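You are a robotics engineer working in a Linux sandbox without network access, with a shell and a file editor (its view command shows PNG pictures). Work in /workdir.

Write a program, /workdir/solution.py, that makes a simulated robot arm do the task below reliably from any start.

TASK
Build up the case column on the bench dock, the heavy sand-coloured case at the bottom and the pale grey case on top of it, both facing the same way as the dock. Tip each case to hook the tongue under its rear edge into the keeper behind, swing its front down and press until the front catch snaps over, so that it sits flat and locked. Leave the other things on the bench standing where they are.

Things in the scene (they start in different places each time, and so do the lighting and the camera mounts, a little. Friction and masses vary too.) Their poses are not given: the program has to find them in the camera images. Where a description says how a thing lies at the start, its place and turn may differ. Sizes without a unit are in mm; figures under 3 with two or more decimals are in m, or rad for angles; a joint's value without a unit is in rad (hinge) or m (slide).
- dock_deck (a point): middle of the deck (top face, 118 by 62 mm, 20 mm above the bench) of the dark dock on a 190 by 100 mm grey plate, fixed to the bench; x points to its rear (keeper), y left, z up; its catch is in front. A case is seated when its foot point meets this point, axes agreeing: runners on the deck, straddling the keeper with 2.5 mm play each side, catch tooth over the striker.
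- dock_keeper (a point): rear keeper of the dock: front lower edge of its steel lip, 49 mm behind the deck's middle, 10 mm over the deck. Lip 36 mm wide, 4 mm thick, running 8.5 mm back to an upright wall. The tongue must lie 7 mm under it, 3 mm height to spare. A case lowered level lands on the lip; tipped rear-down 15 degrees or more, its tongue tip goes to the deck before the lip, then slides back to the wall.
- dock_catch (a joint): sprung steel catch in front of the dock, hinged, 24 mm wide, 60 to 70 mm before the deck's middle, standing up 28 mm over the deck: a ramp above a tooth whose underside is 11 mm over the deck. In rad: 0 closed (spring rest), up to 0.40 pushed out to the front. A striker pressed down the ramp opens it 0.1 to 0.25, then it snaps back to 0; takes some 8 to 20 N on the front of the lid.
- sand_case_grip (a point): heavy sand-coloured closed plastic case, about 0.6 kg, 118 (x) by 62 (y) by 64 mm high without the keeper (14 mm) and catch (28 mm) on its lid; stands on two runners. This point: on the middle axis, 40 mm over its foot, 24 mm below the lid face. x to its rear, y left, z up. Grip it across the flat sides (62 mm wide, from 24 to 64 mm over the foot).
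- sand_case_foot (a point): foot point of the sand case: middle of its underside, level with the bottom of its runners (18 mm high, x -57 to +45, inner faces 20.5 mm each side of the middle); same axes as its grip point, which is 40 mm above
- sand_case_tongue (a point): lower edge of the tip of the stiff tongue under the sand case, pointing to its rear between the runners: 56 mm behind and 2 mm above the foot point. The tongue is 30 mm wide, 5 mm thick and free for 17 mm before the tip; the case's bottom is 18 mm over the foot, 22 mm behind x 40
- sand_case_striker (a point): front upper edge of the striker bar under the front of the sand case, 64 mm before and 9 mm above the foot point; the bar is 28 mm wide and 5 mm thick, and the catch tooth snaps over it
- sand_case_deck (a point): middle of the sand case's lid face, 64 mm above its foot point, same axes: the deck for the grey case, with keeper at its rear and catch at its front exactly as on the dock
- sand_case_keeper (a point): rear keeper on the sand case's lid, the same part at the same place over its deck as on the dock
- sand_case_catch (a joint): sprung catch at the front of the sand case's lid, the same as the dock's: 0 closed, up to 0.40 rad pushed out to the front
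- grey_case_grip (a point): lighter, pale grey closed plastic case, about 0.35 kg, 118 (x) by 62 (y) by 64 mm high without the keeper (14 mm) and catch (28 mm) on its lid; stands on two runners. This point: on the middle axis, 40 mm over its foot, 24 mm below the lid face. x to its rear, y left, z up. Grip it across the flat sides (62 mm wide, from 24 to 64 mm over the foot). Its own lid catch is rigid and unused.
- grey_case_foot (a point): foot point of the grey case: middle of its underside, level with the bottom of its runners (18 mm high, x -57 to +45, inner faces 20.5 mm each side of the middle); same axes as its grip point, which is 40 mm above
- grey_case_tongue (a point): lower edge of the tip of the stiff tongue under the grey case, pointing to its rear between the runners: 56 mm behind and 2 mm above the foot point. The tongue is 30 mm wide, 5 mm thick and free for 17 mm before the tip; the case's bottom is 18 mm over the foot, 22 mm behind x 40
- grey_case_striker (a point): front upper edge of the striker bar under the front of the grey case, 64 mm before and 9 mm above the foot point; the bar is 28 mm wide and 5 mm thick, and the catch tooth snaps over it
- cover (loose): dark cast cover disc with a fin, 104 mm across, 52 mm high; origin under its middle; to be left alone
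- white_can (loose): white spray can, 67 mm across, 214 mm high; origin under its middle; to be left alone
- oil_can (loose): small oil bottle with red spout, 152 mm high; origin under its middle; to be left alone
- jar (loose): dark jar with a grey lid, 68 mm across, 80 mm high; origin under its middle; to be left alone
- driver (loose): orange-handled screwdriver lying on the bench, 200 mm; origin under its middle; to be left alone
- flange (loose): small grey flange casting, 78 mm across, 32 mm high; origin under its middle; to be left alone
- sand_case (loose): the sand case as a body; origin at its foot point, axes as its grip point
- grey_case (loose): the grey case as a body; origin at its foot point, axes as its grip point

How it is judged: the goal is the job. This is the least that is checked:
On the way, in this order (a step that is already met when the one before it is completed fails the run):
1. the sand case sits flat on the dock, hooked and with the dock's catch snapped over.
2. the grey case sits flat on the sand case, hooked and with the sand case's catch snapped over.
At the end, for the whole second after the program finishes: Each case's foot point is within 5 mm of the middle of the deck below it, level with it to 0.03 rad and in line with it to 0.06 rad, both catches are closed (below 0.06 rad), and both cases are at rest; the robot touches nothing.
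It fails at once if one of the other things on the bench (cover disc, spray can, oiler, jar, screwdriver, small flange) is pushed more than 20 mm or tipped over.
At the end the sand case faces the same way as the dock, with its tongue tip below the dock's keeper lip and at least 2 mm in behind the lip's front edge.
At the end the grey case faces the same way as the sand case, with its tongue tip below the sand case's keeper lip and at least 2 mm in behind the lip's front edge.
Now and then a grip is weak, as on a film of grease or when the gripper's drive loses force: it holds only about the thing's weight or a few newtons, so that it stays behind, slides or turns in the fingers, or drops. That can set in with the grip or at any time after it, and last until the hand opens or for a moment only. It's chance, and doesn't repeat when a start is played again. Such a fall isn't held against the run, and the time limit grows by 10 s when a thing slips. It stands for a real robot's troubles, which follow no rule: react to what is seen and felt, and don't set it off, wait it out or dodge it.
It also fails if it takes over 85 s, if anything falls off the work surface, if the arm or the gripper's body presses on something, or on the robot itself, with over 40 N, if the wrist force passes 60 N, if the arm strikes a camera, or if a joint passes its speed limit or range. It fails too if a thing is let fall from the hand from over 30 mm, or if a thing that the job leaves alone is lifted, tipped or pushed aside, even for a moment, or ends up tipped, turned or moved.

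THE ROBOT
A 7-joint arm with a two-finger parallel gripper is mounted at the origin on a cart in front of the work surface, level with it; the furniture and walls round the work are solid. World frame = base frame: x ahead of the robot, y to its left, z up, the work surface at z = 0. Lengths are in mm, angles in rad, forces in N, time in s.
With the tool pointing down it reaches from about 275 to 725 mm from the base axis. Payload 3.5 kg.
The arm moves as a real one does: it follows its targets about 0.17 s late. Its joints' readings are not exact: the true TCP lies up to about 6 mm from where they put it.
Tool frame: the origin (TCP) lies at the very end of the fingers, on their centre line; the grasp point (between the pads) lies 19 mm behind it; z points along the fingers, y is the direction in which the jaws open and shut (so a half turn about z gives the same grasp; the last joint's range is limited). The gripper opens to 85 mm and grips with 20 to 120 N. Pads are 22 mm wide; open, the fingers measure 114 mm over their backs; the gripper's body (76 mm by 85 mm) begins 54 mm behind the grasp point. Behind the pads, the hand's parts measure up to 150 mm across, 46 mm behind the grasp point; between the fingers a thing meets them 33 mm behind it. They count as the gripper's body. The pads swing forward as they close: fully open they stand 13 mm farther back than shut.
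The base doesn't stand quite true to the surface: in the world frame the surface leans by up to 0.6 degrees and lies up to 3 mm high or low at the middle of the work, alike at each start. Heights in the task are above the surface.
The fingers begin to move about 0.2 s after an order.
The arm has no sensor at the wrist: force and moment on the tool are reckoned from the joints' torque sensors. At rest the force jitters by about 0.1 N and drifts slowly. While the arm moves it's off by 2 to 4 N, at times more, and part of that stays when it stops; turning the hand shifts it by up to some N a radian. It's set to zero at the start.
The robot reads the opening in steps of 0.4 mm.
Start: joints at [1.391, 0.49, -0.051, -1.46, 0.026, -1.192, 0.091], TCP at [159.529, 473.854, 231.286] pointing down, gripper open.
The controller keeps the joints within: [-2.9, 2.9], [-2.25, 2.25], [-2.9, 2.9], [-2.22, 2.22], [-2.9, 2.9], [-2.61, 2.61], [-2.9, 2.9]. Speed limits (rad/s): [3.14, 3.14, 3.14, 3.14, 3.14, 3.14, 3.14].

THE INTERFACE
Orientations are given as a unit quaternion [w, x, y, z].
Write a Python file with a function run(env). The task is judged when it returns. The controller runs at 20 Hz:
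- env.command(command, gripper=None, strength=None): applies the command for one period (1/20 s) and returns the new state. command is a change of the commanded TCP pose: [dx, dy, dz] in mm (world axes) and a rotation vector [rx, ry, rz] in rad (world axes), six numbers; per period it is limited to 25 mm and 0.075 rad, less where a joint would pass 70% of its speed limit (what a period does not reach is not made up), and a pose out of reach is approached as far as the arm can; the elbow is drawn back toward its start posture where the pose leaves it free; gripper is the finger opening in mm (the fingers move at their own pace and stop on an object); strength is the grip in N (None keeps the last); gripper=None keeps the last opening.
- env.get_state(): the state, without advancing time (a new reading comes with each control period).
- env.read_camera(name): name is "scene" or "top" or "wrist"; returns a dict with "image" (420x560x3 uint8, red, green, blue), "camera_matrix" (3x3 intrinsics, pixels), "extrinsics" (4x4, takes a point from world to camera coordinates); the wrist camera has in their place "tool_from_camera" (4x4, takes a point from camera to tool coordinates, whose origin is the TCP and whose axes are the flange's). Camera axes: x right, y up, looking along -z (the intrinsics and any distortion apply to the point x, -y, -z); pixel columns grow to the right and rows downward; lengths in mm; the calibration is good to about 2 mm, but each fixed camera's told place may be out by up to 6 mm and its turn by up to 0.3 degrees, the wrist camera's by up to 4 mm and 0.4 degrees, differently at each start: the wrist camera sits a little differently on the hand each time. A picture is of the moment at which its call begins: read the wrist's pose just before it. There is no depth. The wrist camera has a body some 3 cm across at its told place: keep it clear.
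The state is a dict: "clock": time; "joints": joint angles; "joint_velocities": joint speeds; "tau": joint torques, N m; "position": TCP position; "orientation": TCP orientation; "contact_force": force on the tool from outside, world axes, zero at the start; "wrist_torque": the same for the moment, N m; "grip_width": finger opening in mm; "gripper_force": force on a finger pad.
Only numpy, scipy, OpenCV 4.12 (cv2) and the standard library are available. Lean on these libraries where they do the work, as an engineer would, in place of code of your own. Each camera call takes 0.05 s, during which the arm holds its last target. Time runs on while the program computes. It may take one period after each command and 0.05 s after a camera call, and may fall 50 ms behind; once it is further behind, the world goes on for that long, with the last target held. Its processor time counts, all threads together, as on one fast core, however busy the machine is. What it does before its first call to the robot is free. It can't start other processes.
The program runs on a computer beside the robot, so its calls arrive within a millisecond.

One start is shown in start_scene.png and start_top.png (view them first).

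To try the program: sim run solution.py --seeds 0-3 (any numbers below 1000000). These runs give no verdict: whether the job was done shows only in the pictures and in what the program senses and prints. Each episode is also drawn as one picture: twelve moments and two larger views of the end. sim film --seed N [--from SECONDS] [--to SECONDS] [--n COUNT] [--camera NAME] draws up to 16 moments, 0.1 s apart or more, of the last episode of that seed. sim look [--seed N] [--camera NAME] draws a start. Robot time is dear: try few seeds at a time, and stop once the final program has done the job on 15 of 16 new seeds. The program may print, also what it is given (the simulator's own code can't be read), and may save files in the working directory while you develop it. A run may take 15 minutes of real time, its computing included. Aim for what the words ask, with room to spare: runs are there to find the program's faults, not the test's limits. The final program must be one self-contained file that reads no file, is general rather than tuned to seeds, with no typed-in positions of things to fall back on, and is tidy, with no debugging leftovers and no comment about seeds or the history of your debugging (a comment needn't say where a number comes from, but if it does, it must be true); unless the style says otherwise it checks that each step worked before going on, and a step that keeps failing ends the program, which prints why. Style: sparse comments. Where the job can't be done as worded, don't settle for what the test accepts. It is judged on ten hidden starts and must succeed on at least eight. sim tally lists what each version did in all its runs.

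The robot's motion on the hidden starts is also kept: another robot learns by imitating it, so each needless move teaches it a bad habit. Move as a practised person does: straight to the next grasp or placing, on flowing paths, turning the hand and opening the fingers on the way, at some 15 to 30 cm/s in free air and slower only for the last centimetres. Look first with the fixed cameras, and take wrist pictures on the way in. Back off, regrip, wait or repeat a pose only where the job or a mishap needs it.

View /workdir/start_scene.png

View /workdir/start_top.png

```bash
cd /workdir; ls -la; sim --help; nproc; python3 -c "import sys; print(sys.version)"; pip list 2>/dev/null
```

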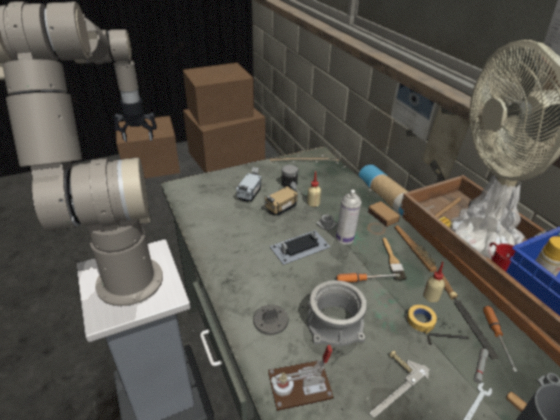

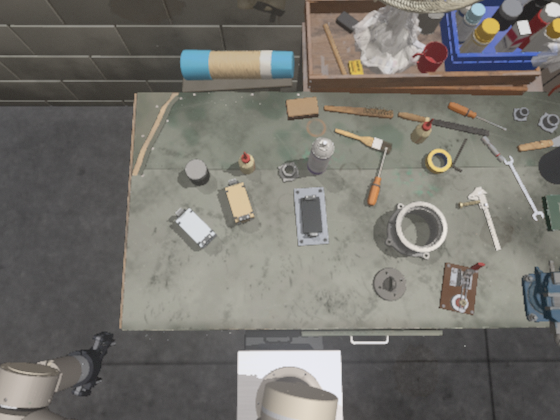

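```text
total 680
drwxr-xr-x  3 agent agent   4096 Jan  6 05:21 .
drwxr-xr-x 23 root  root    4096 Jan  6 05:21 ..
drwxr-xr-x  2 agent agent   4096 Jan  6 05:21 pics
-rw-r--r--  1 agent agent 360955 Jan  1  1970 start_scene.png
-rw-r--r--  1 agent agent 315507 Jan  1  1970 start_top.png
usage: sim [-h] {run,look,film,tally} ...

positional arguments:
  {run,look,film,tally}

options:
  -h, --help            show this help message and exit
4
3.13.15 (main, Aug  5 2026, 12:25:43) [GCC 15.3.0]
```

```bash
cd /workdir; for c in run look film tally; do sim $c --help; done; ls pics; python3 -c "
import numpy, scipy, cv2; print(numpy.__version__, scipy.__version__, cv2.__version__)"; python3 -c "import matplotlib"; sim tally
```

```text
usage: sim run [-h] [--seeds SEEDS] [--film] program

positional arguments:
  program

options:
  -h, --help     show this help message and exit
  --seeds SEEDS
  --film
usage: sim look [-h] [--seed SEED] [--camera CAMERA]

options:
  -h, --help       show this help message and exit
  --seed SEED
  --camera CAMERA
usage: sim film [-h] [--seed SEED] [--from START] [--to STOP] [--n N]
                [--camera CAMERA]

options:
  -h, --help       show this help message and exit
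  --seed SEED
  --from START
  --to STOP
  --n N
  --camera CAMERA
usage: sim tally [-h] [program]

positional arguments:
  program

options:
  -h, --help  show this help message and exit
2.3.5 1.16.1 4.12.0
no runs yet
Traceback (most recent call last):
  File "<string>", line 1, in <module>
    import matplotlib
ModuleNotFoundError: No module named 'matplotlib'
```

```bash
cd /workdir; mkdir -p data; cat > cap.py <<'E'
import numpy as np, pickle, time, os, glob
def run(env):
    d={}
    s=env.get_state(); d['state']=s
    for c in ('top','scene','wrist'):
        d[c]=env.read_camera(c)
    d['top2']=env.read_camera('top')
    n=len(glob.glob('/workdir/data/s*.pkl'))
    np.set_printoptions(precision=3,suppress=True)
    print(s)
    for c in ('top','scene','wrist'):
        print(c,{k:v for k,v in d[c].items() if k!='image'})
    print([a for a in dir(env) if not a.startswith('_')], os.getcwd())
    pickle.dump(d,open('/workdir/data/s%d.pkl'%n,'wb'))
E
time sim run cap.py --seeds 0; ls data pics
```

```text
seed 0: ran (1.5 s)
  peaks (forces smoothed over 0.04 s; joint_speed as a share of its limit): {'wrist_N': 0.18, 'joint_speed': 0.0}
  printed:
    {'clock': 0.0, 'joints': array([ 1.391,  0.498, -0.049, -1.46 ,  0.027, -1.192,  0.091]), 'joint_velocities': array([ 0.001,  0.001,  0.001, -0.001,  0.001,  0.001,  0.   ]), 'tau': array([ -0.39 , -63.639,  -7.267,  27.476,  -1.98 ,  -0.059,   0.021]), 'position': array([158.18 , 473.387, 227.179]), 'orientation': array([ 0.002,  0.812,  0.584, -0.003]), 'contact_force': array([0., 0., 0.]), 'wrist_torque': array([-0.003, -0.002, -0.004]), 'gripper_force': 0.0, 'grip_width': 85.428}
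    top {'camera_matrix': array([[431.121,   0.   , 277.939],
           [  0.   , 431.121, 214.013],
           [  0.   ,   0.   ,   1.   ]]), 'extrinsics': array([[    0.003,    -1.   ,     0.011,    55.185],
           [    0.982,     0.005,     0.186,  -572.06 ],
           [   -0.186,     0.01 ,     0.982, -1280.367],
           [    0.   ,     0.   ,     0.   ,     1.   ]])}
    scene {'camera_matrix': array([[428.746,   0.   , 278.595],
           [  0.   , 428.746, 206.648],
           [  0.   ,   0.   ,   1.   ]]), 'extrinsics': array([[    0.902,    -0.432,    -0.027,  -473.526],
           [    0.285,     0.547,     0.787,  -229.235],
           [   -0.325,    -0.717,     0.617, -1370.289],
           [    0.   ,     0.   ,     0.   ,     1.   ]])}
    wrist {'camera_matrix': array([[353.744,   0.   , 280.208],
           [  0.   , 353.744, 204.122],
           [  0.   ,   0.   ,   1.   ]]), 'tool_from_camera': array([[  -0.001,    0.95 ,    0.312,   78.72 ],
           [   1.   ,    0.   ,    0.001,    6.517],
           [   0.001,    0.312,   -0.95 , -142.13 ],
           [   0.   ,    0.   ,    0.   ,    1.   ]])}
    ['Unreachable', 'command', 'get_state', 'read_camera'] /workdir
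1 run
data:
s0.pkl

pics:

real	0m6.193s
user	0m0.020s
sys	0m0.004s
```

```bash
cd /workdir; sed -i '/print/d' cap.py; sim run cap.py --seeds 1-15 | grep -c ran; ls data pics; cat > m.py <<'E'
import pickle,cv2,numpy as np
T=[];S=[]
for i in range(16):
    d=pickle.load(open(f'data/s{i}.pkl','rb'))
    T.append(cv2.resize(d['top']['image'][90:340,110:460],None,fx=1.4,fy=1.4,interpolation=cv2.INTER_CUBIC))
    S.append(cv2.resize(d['scene']['image'][130:380,130:480],None,fx=1.4,fy=1.4,interpolation=cv2.INTER_CUBIC))
for n,L in (('T',T),('S',S)):
    cv2.imwrite(f'pics/{n}.png',np.vstack([np.hstack(L[i*4:i*4+4]) for i in range(4)])[...,::-1])
E
python3 m.py
```

View /workdir/pics/T.png

View /workdir/pics/S.png

```text
0
data:
s0.pkl

pics:
Traceback (most recent call last):
  File "/workdir/m.py", line 4, in <module>
    d=pickle.load(open(f'data/s{i}.pkl','rb'))
                  ~~~~^^^^^^^^^^^^^^^^^^^^^^^
FileNotFoundError: [Errno 2] No such file or directory: 'data/s1.pkl'
```

```text
The path /workdir/pics/T.png does not exist. Please provide a valid path.
```

```text
The path /workdir/pics/S.png does not exist. Please provide a valid path.
```

```bash
cd /workdir; cat > cap.py <<'E'
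import numpy as np, pickle, time, os, glob
def run(env):
    d={}
    s=env.get_state(); d['state']=s
    for c in ('top','scene','wrist'):
        d[c]=env.read_camera(c)
    d['top2']=env.read_camera('top')
    n=len(glob.glob('/workdir/data/s*.pkl'))
    pickle.dump(d,open('/workdir/data/s%d.pkl'%n,'wb'))
E
for i in $(seq 1 15); do sim run cap.py --seeds $i | head -1; done; python3 m.py; ls pics
```

View /workdir/pics/T.png

View /workdir/pics/S.png

```text
seed 1: ran (1.5 s)
seed 2: ran (1.5 s)
seed 3: ran (1.5 s)
seed 4: ran (1.5 s)
seed 5: ran (1.5 s)
seed 6: ran (1.5 s)
seed 7: ran (1.5 s)
seed 8: ran (1.5 s)
seed 9: ran (1.5 s)
seed 10: ran (1.5 s)
seed 11: ran (1.5 s)
seed 12: ran (1.5 s)
seed 13: ran (1.5 s)
seed 14: ran (1.5 s)
seed 15: ran (1.5 s)
S.png
T.png
```

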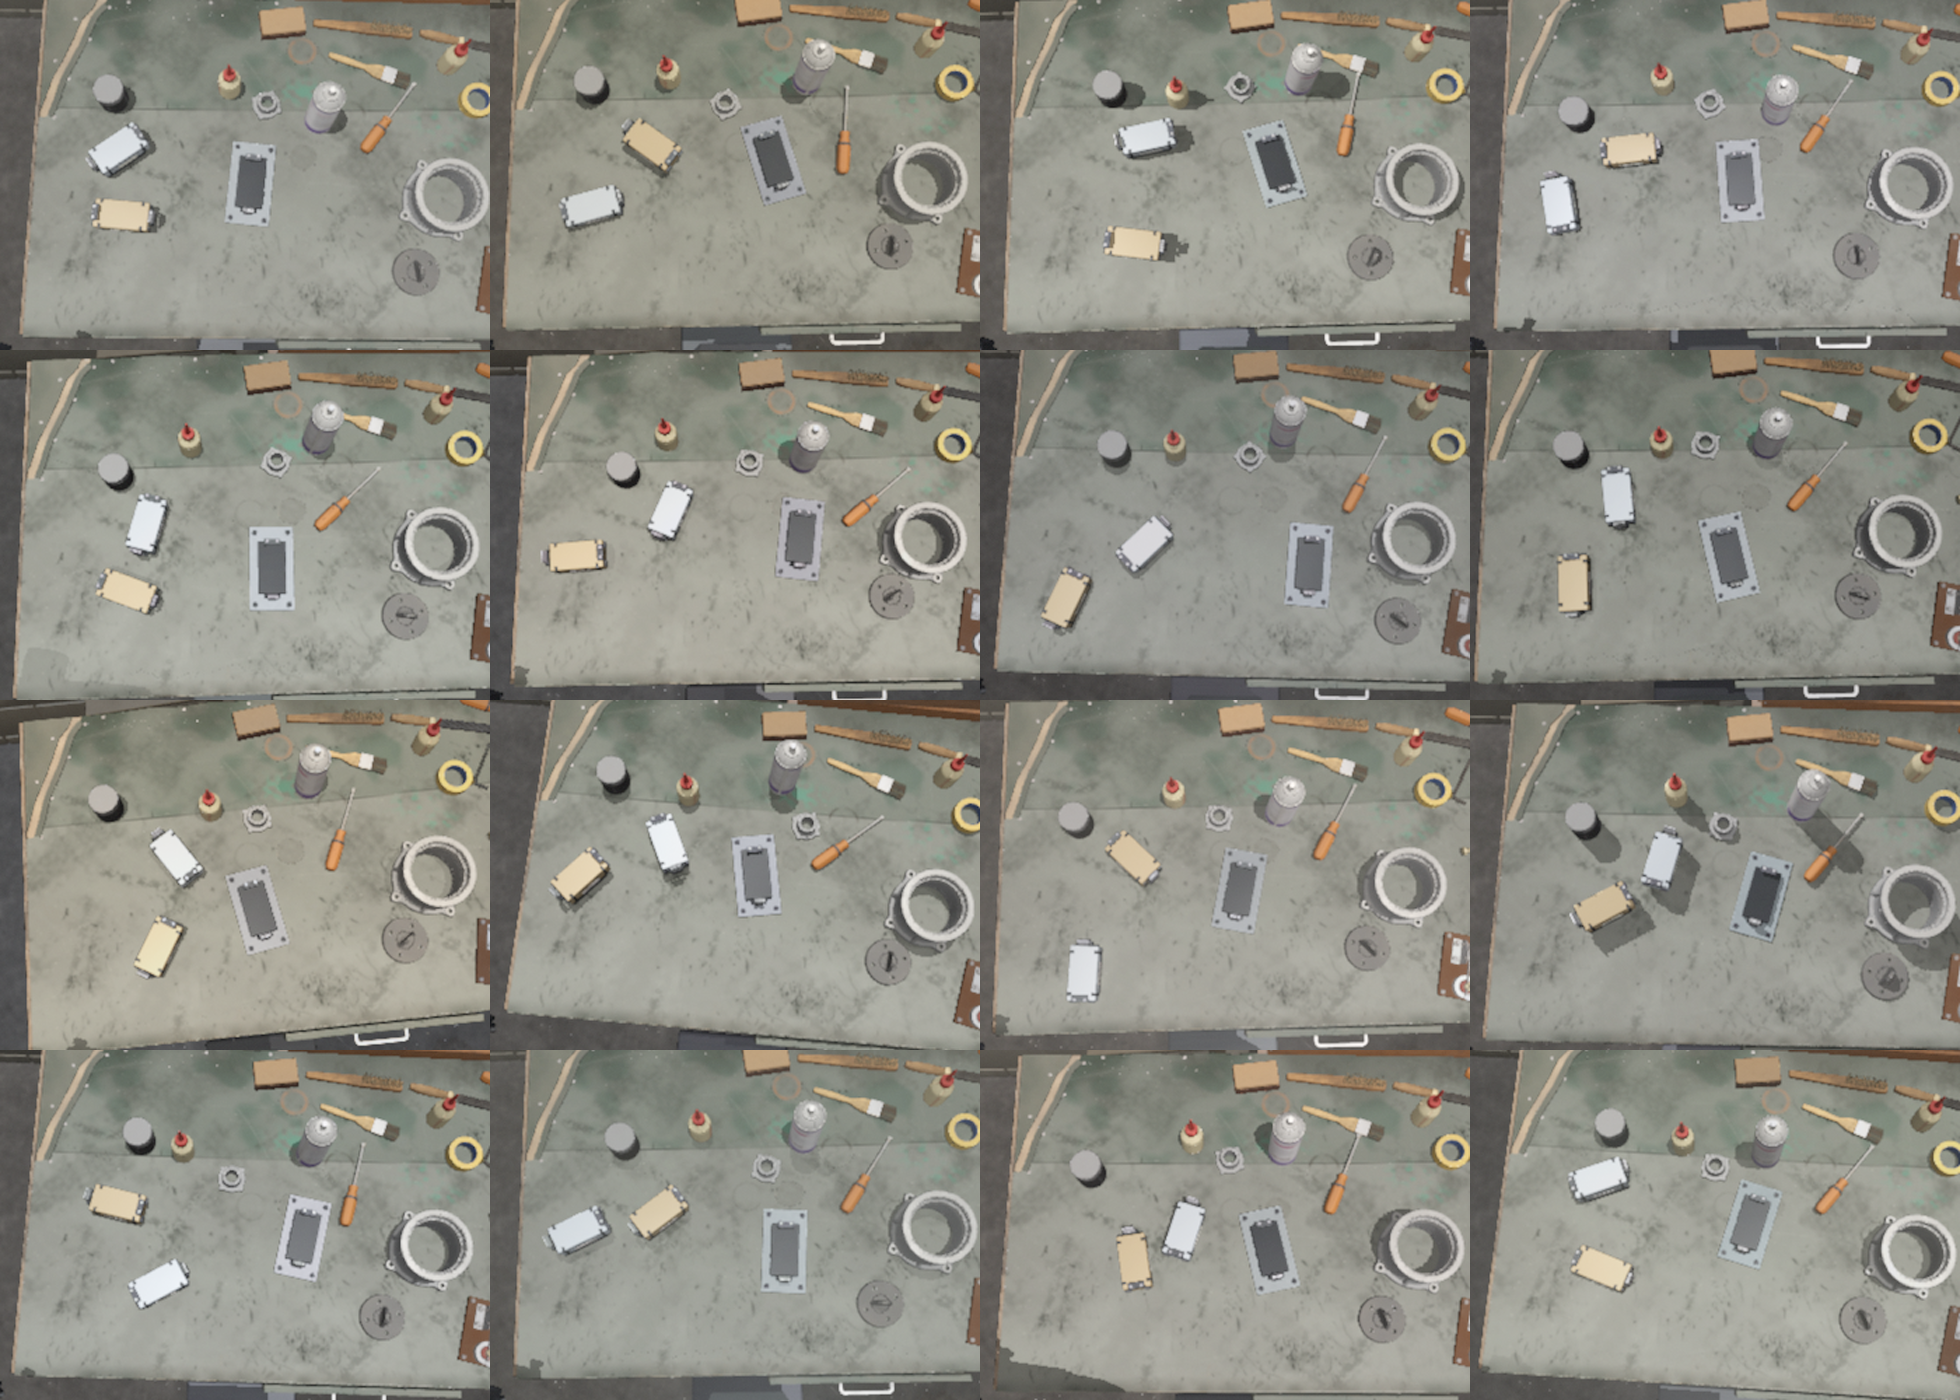

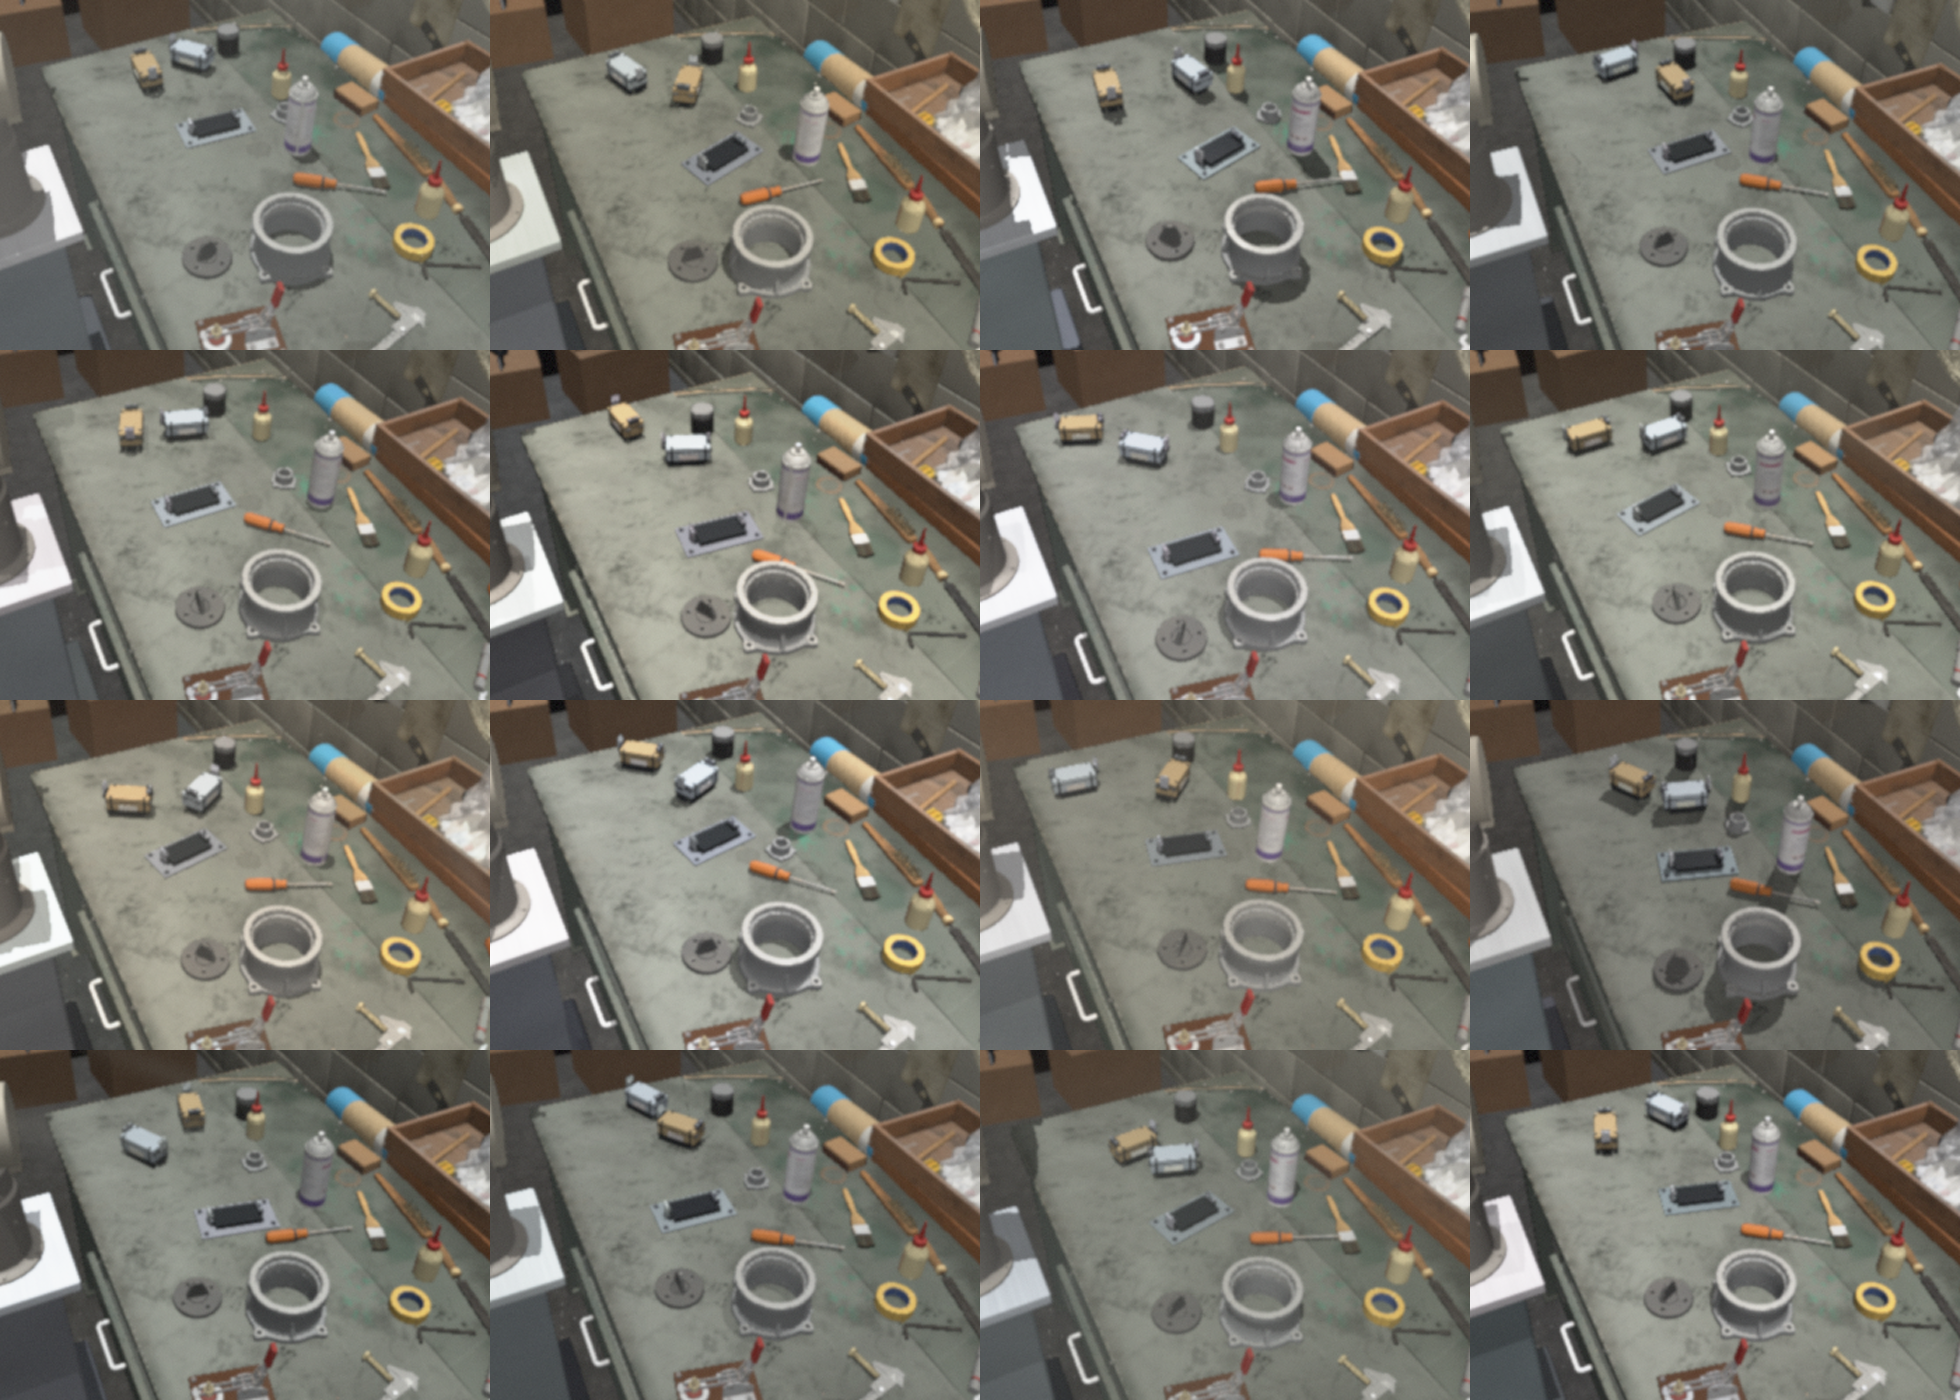

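```bash
cd /workdir; cat > rect.py <<'E'
import pickle,cv2,numpy as np
def proj(c,P):
    E=c['extrinsics'];q=P@E[:3,:3].T+E[:3,3];q=q*[1,-1,-1];u=q@c['camera_matrix'].T
    return u[...,:2]/u[...,2:]
def ortho(c,z,x0,x1,y0,y1,s):
    X,Y=np.meshgrid(np.arange(x1,x0,-s),np.arange(y1,y0,-s),indexing='ij')
    u=proj(c,np.stack([X,Y,np.full(X.shape,z)],-1)).astype(np.float32)
    return cv2.remap(c['image'],u[...,0],u[...,1],cv2.INTER_CUBIC)
if __name__=='__main__':
    L=[]
    for i in (0,1,9,11):
        d=pickle.load(open(f'data/s{i}.pkl','rb'))
        L.append(ortho(d['top'],64,250,850,-200,600,0.85))
    cv2.imwrite('pics/a.png',np.vstack([np.hstack(L[:2]),np.hstack(L[2:])])[...,::-1])
    d=pickle.load(open(f'data/s0.pkl','rb'))
    cv2.imwrite('pics/b.png',cv2.resize(d['wrist']['image'],None,fx=2,fy=2)[...,::-1])
    np.set_printoptions(precision=3,suppress=True)
    for i in range(16):
        d=pickle.load(open(f'data/s{i}.pkl','rb'))
        print(d['state']['position'],d['state']['joints'],d['wrist']['tool_from_camera'][:3,3],d['wrist']['tool_from_camera'][:3,2],d['wrist']['camera_matrix'][[0,0,1],[0,2,2]],np.linalg.inv(d['top']['extrinsics'])[:3,3])
E
python3 rect.py
```

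View /workdir/pics/a.png

View /workdir/pics/b.png

```text
[158.18  473.387 227.179] [ 1.391  0.498 -0.049 -1.46   0.027 -1.192  0.091] [  78.72     6.517 -142.13 ] [ 0.312  0.001 -0.95 ] [353.744 280.208 204.122] [ 323.127   70.353 1363.919]
[158.181 473.388 227.175] [ 1.391  0.498 -0.049 -1.46   0.027 -1.192  0.091] [  78.72     6.515 -142.132] [ 0.312  0.001 -0.95 ] [353.744 280.208 204.122] [ 322.884   59.626 1359.523]
[158.178 473.394 227.176] [ 1.392  0.498 -0.049 -1.46   0.027 -1.192  0.091] [  78.717    6.52  -142.137] [ 0.312  0.001 -0.95 ] [353.744 280.208 204.122] [ 309.281   52.336 1388.511]
[158.178 473.389 227.176] [ 1.391  0.498 -0.049 -1.46   0.027 -1.192  0.091] [  78.719    6.519 -142.131] [ 0.312  0.001 -0.95 ] [353.744 280.208 204.122] [ 324.509   51.869 1383.366]
[158.179 473.392 227.177] [ 1.391  0.498 -0.049 -1.46   0.027 -1.192  0.091] [  78.721    6.512 -142.131] [ 0.312  0.001 -0.95 ] [353.744 280.208 204.122] [ 325.06    57.805 1356.126]
[158.177 473.383 227.176] [ 1.391  0.498 -0.049 -1.46   0.027 -1.192  0.091] [  78.717    6.522 -142.136] [ 0.312  0.001 -0.95 ] [353.744 280.208 204.122] [ 299.609   58.234 1386.242]
[158.187 473.39  227.179] [ 1.391  0.498 -0.049 -1.46   0.027 -1.192  0.091] [  78.72     6.516 -142.131] [ 0.312  0.001 -0.95 ] [353.744 280.208 204.122] [ 307.393   39.518 1387.259]
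[158.181 473.381 227.173] [ 1.391  0.498 -0.049 -1.46   0.027 -1.192  0.091] [  78.723    6.51  -142.129] [ 0.312  0.001 -0.95 ] [353.744 280.208 204.122] [ 324.19    68.525 1356.167]
[158.185 473.392 227.18 ] [ 1.391  0.498 -0.049 -1.46   0.027 -1.192  0.091] [  78.717    6.521 -142.135] [ 0.312  0.001 -0.95 ] [353.744 280.208 204.122] [ 298.445   64.621 1378.051]
[158.177 473.4   227.183] [ 1.392  0.498 -0.049 -1.46   0.027 -1.192  0.091] [  78.717    6.516 -142.143] [ 0.312  0.001 -0.95 ] [353.744 280.208 204.122] [ 297.198   53.422 1383.538]
[158.179 473.389 227.174] [ 1.391  0.498 -0.049 -1.46   0.027 -1.192  0.091] [  78.719    6.517 -142.133] [ 0.312  0.001 -0.95 ] [353.744 280.208 204.122] [ 312.236   54.541 1389.977]
[158.179 473.384 227.173] [ 1.392  0.498 -0.049 -1.46   0.027 -1.192  0.091] [  78.719    6.515 -142.137] [ 0.312  0.001 -0.95 ] [353.744 280.208 204.122] [ 300.403   56.523 1357.576]
[158.178 473.388 227.175] [ 1.391  0.498 -0.049 -1.46   0.027 -1.192  0.091] [  78.718    6.522 -142.132] [ 0.312  0.001 -0.95 ] [353.744 280.208 204.122] [ 304.211   50.517 1389.231]
[158.178 473.392 227.179] [ 1.391  0.498 -0.049 -1.46   0.027 -1.192  0.091] [  78.716    6.517 -142.143] [ 0.312  0.001 -0.95 ] [353.744 280.208 204.122] [ 323.281   44.036 1366.219]
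[158.184 473.385 227.175] [ 1.391  0.498 -0.049 -1.46   0.027 -1.192  0.091] [  78.717    6.52  -142.136] [ 0.312  0.001 -0.95 ] [353.744 280.208 204.122] [ 299.231   53.772 1357.655]
[158.187 473.389 227.178] [ 1.391  0.498 -0.049 -1.46   0.027 -1.192  0.091] [  78.721    6.521 -142.124] [ 0.312  0.001 -0.95 ] [353.744 280.208 204.122] [ 302.991   42.407 1356.94 ]
```

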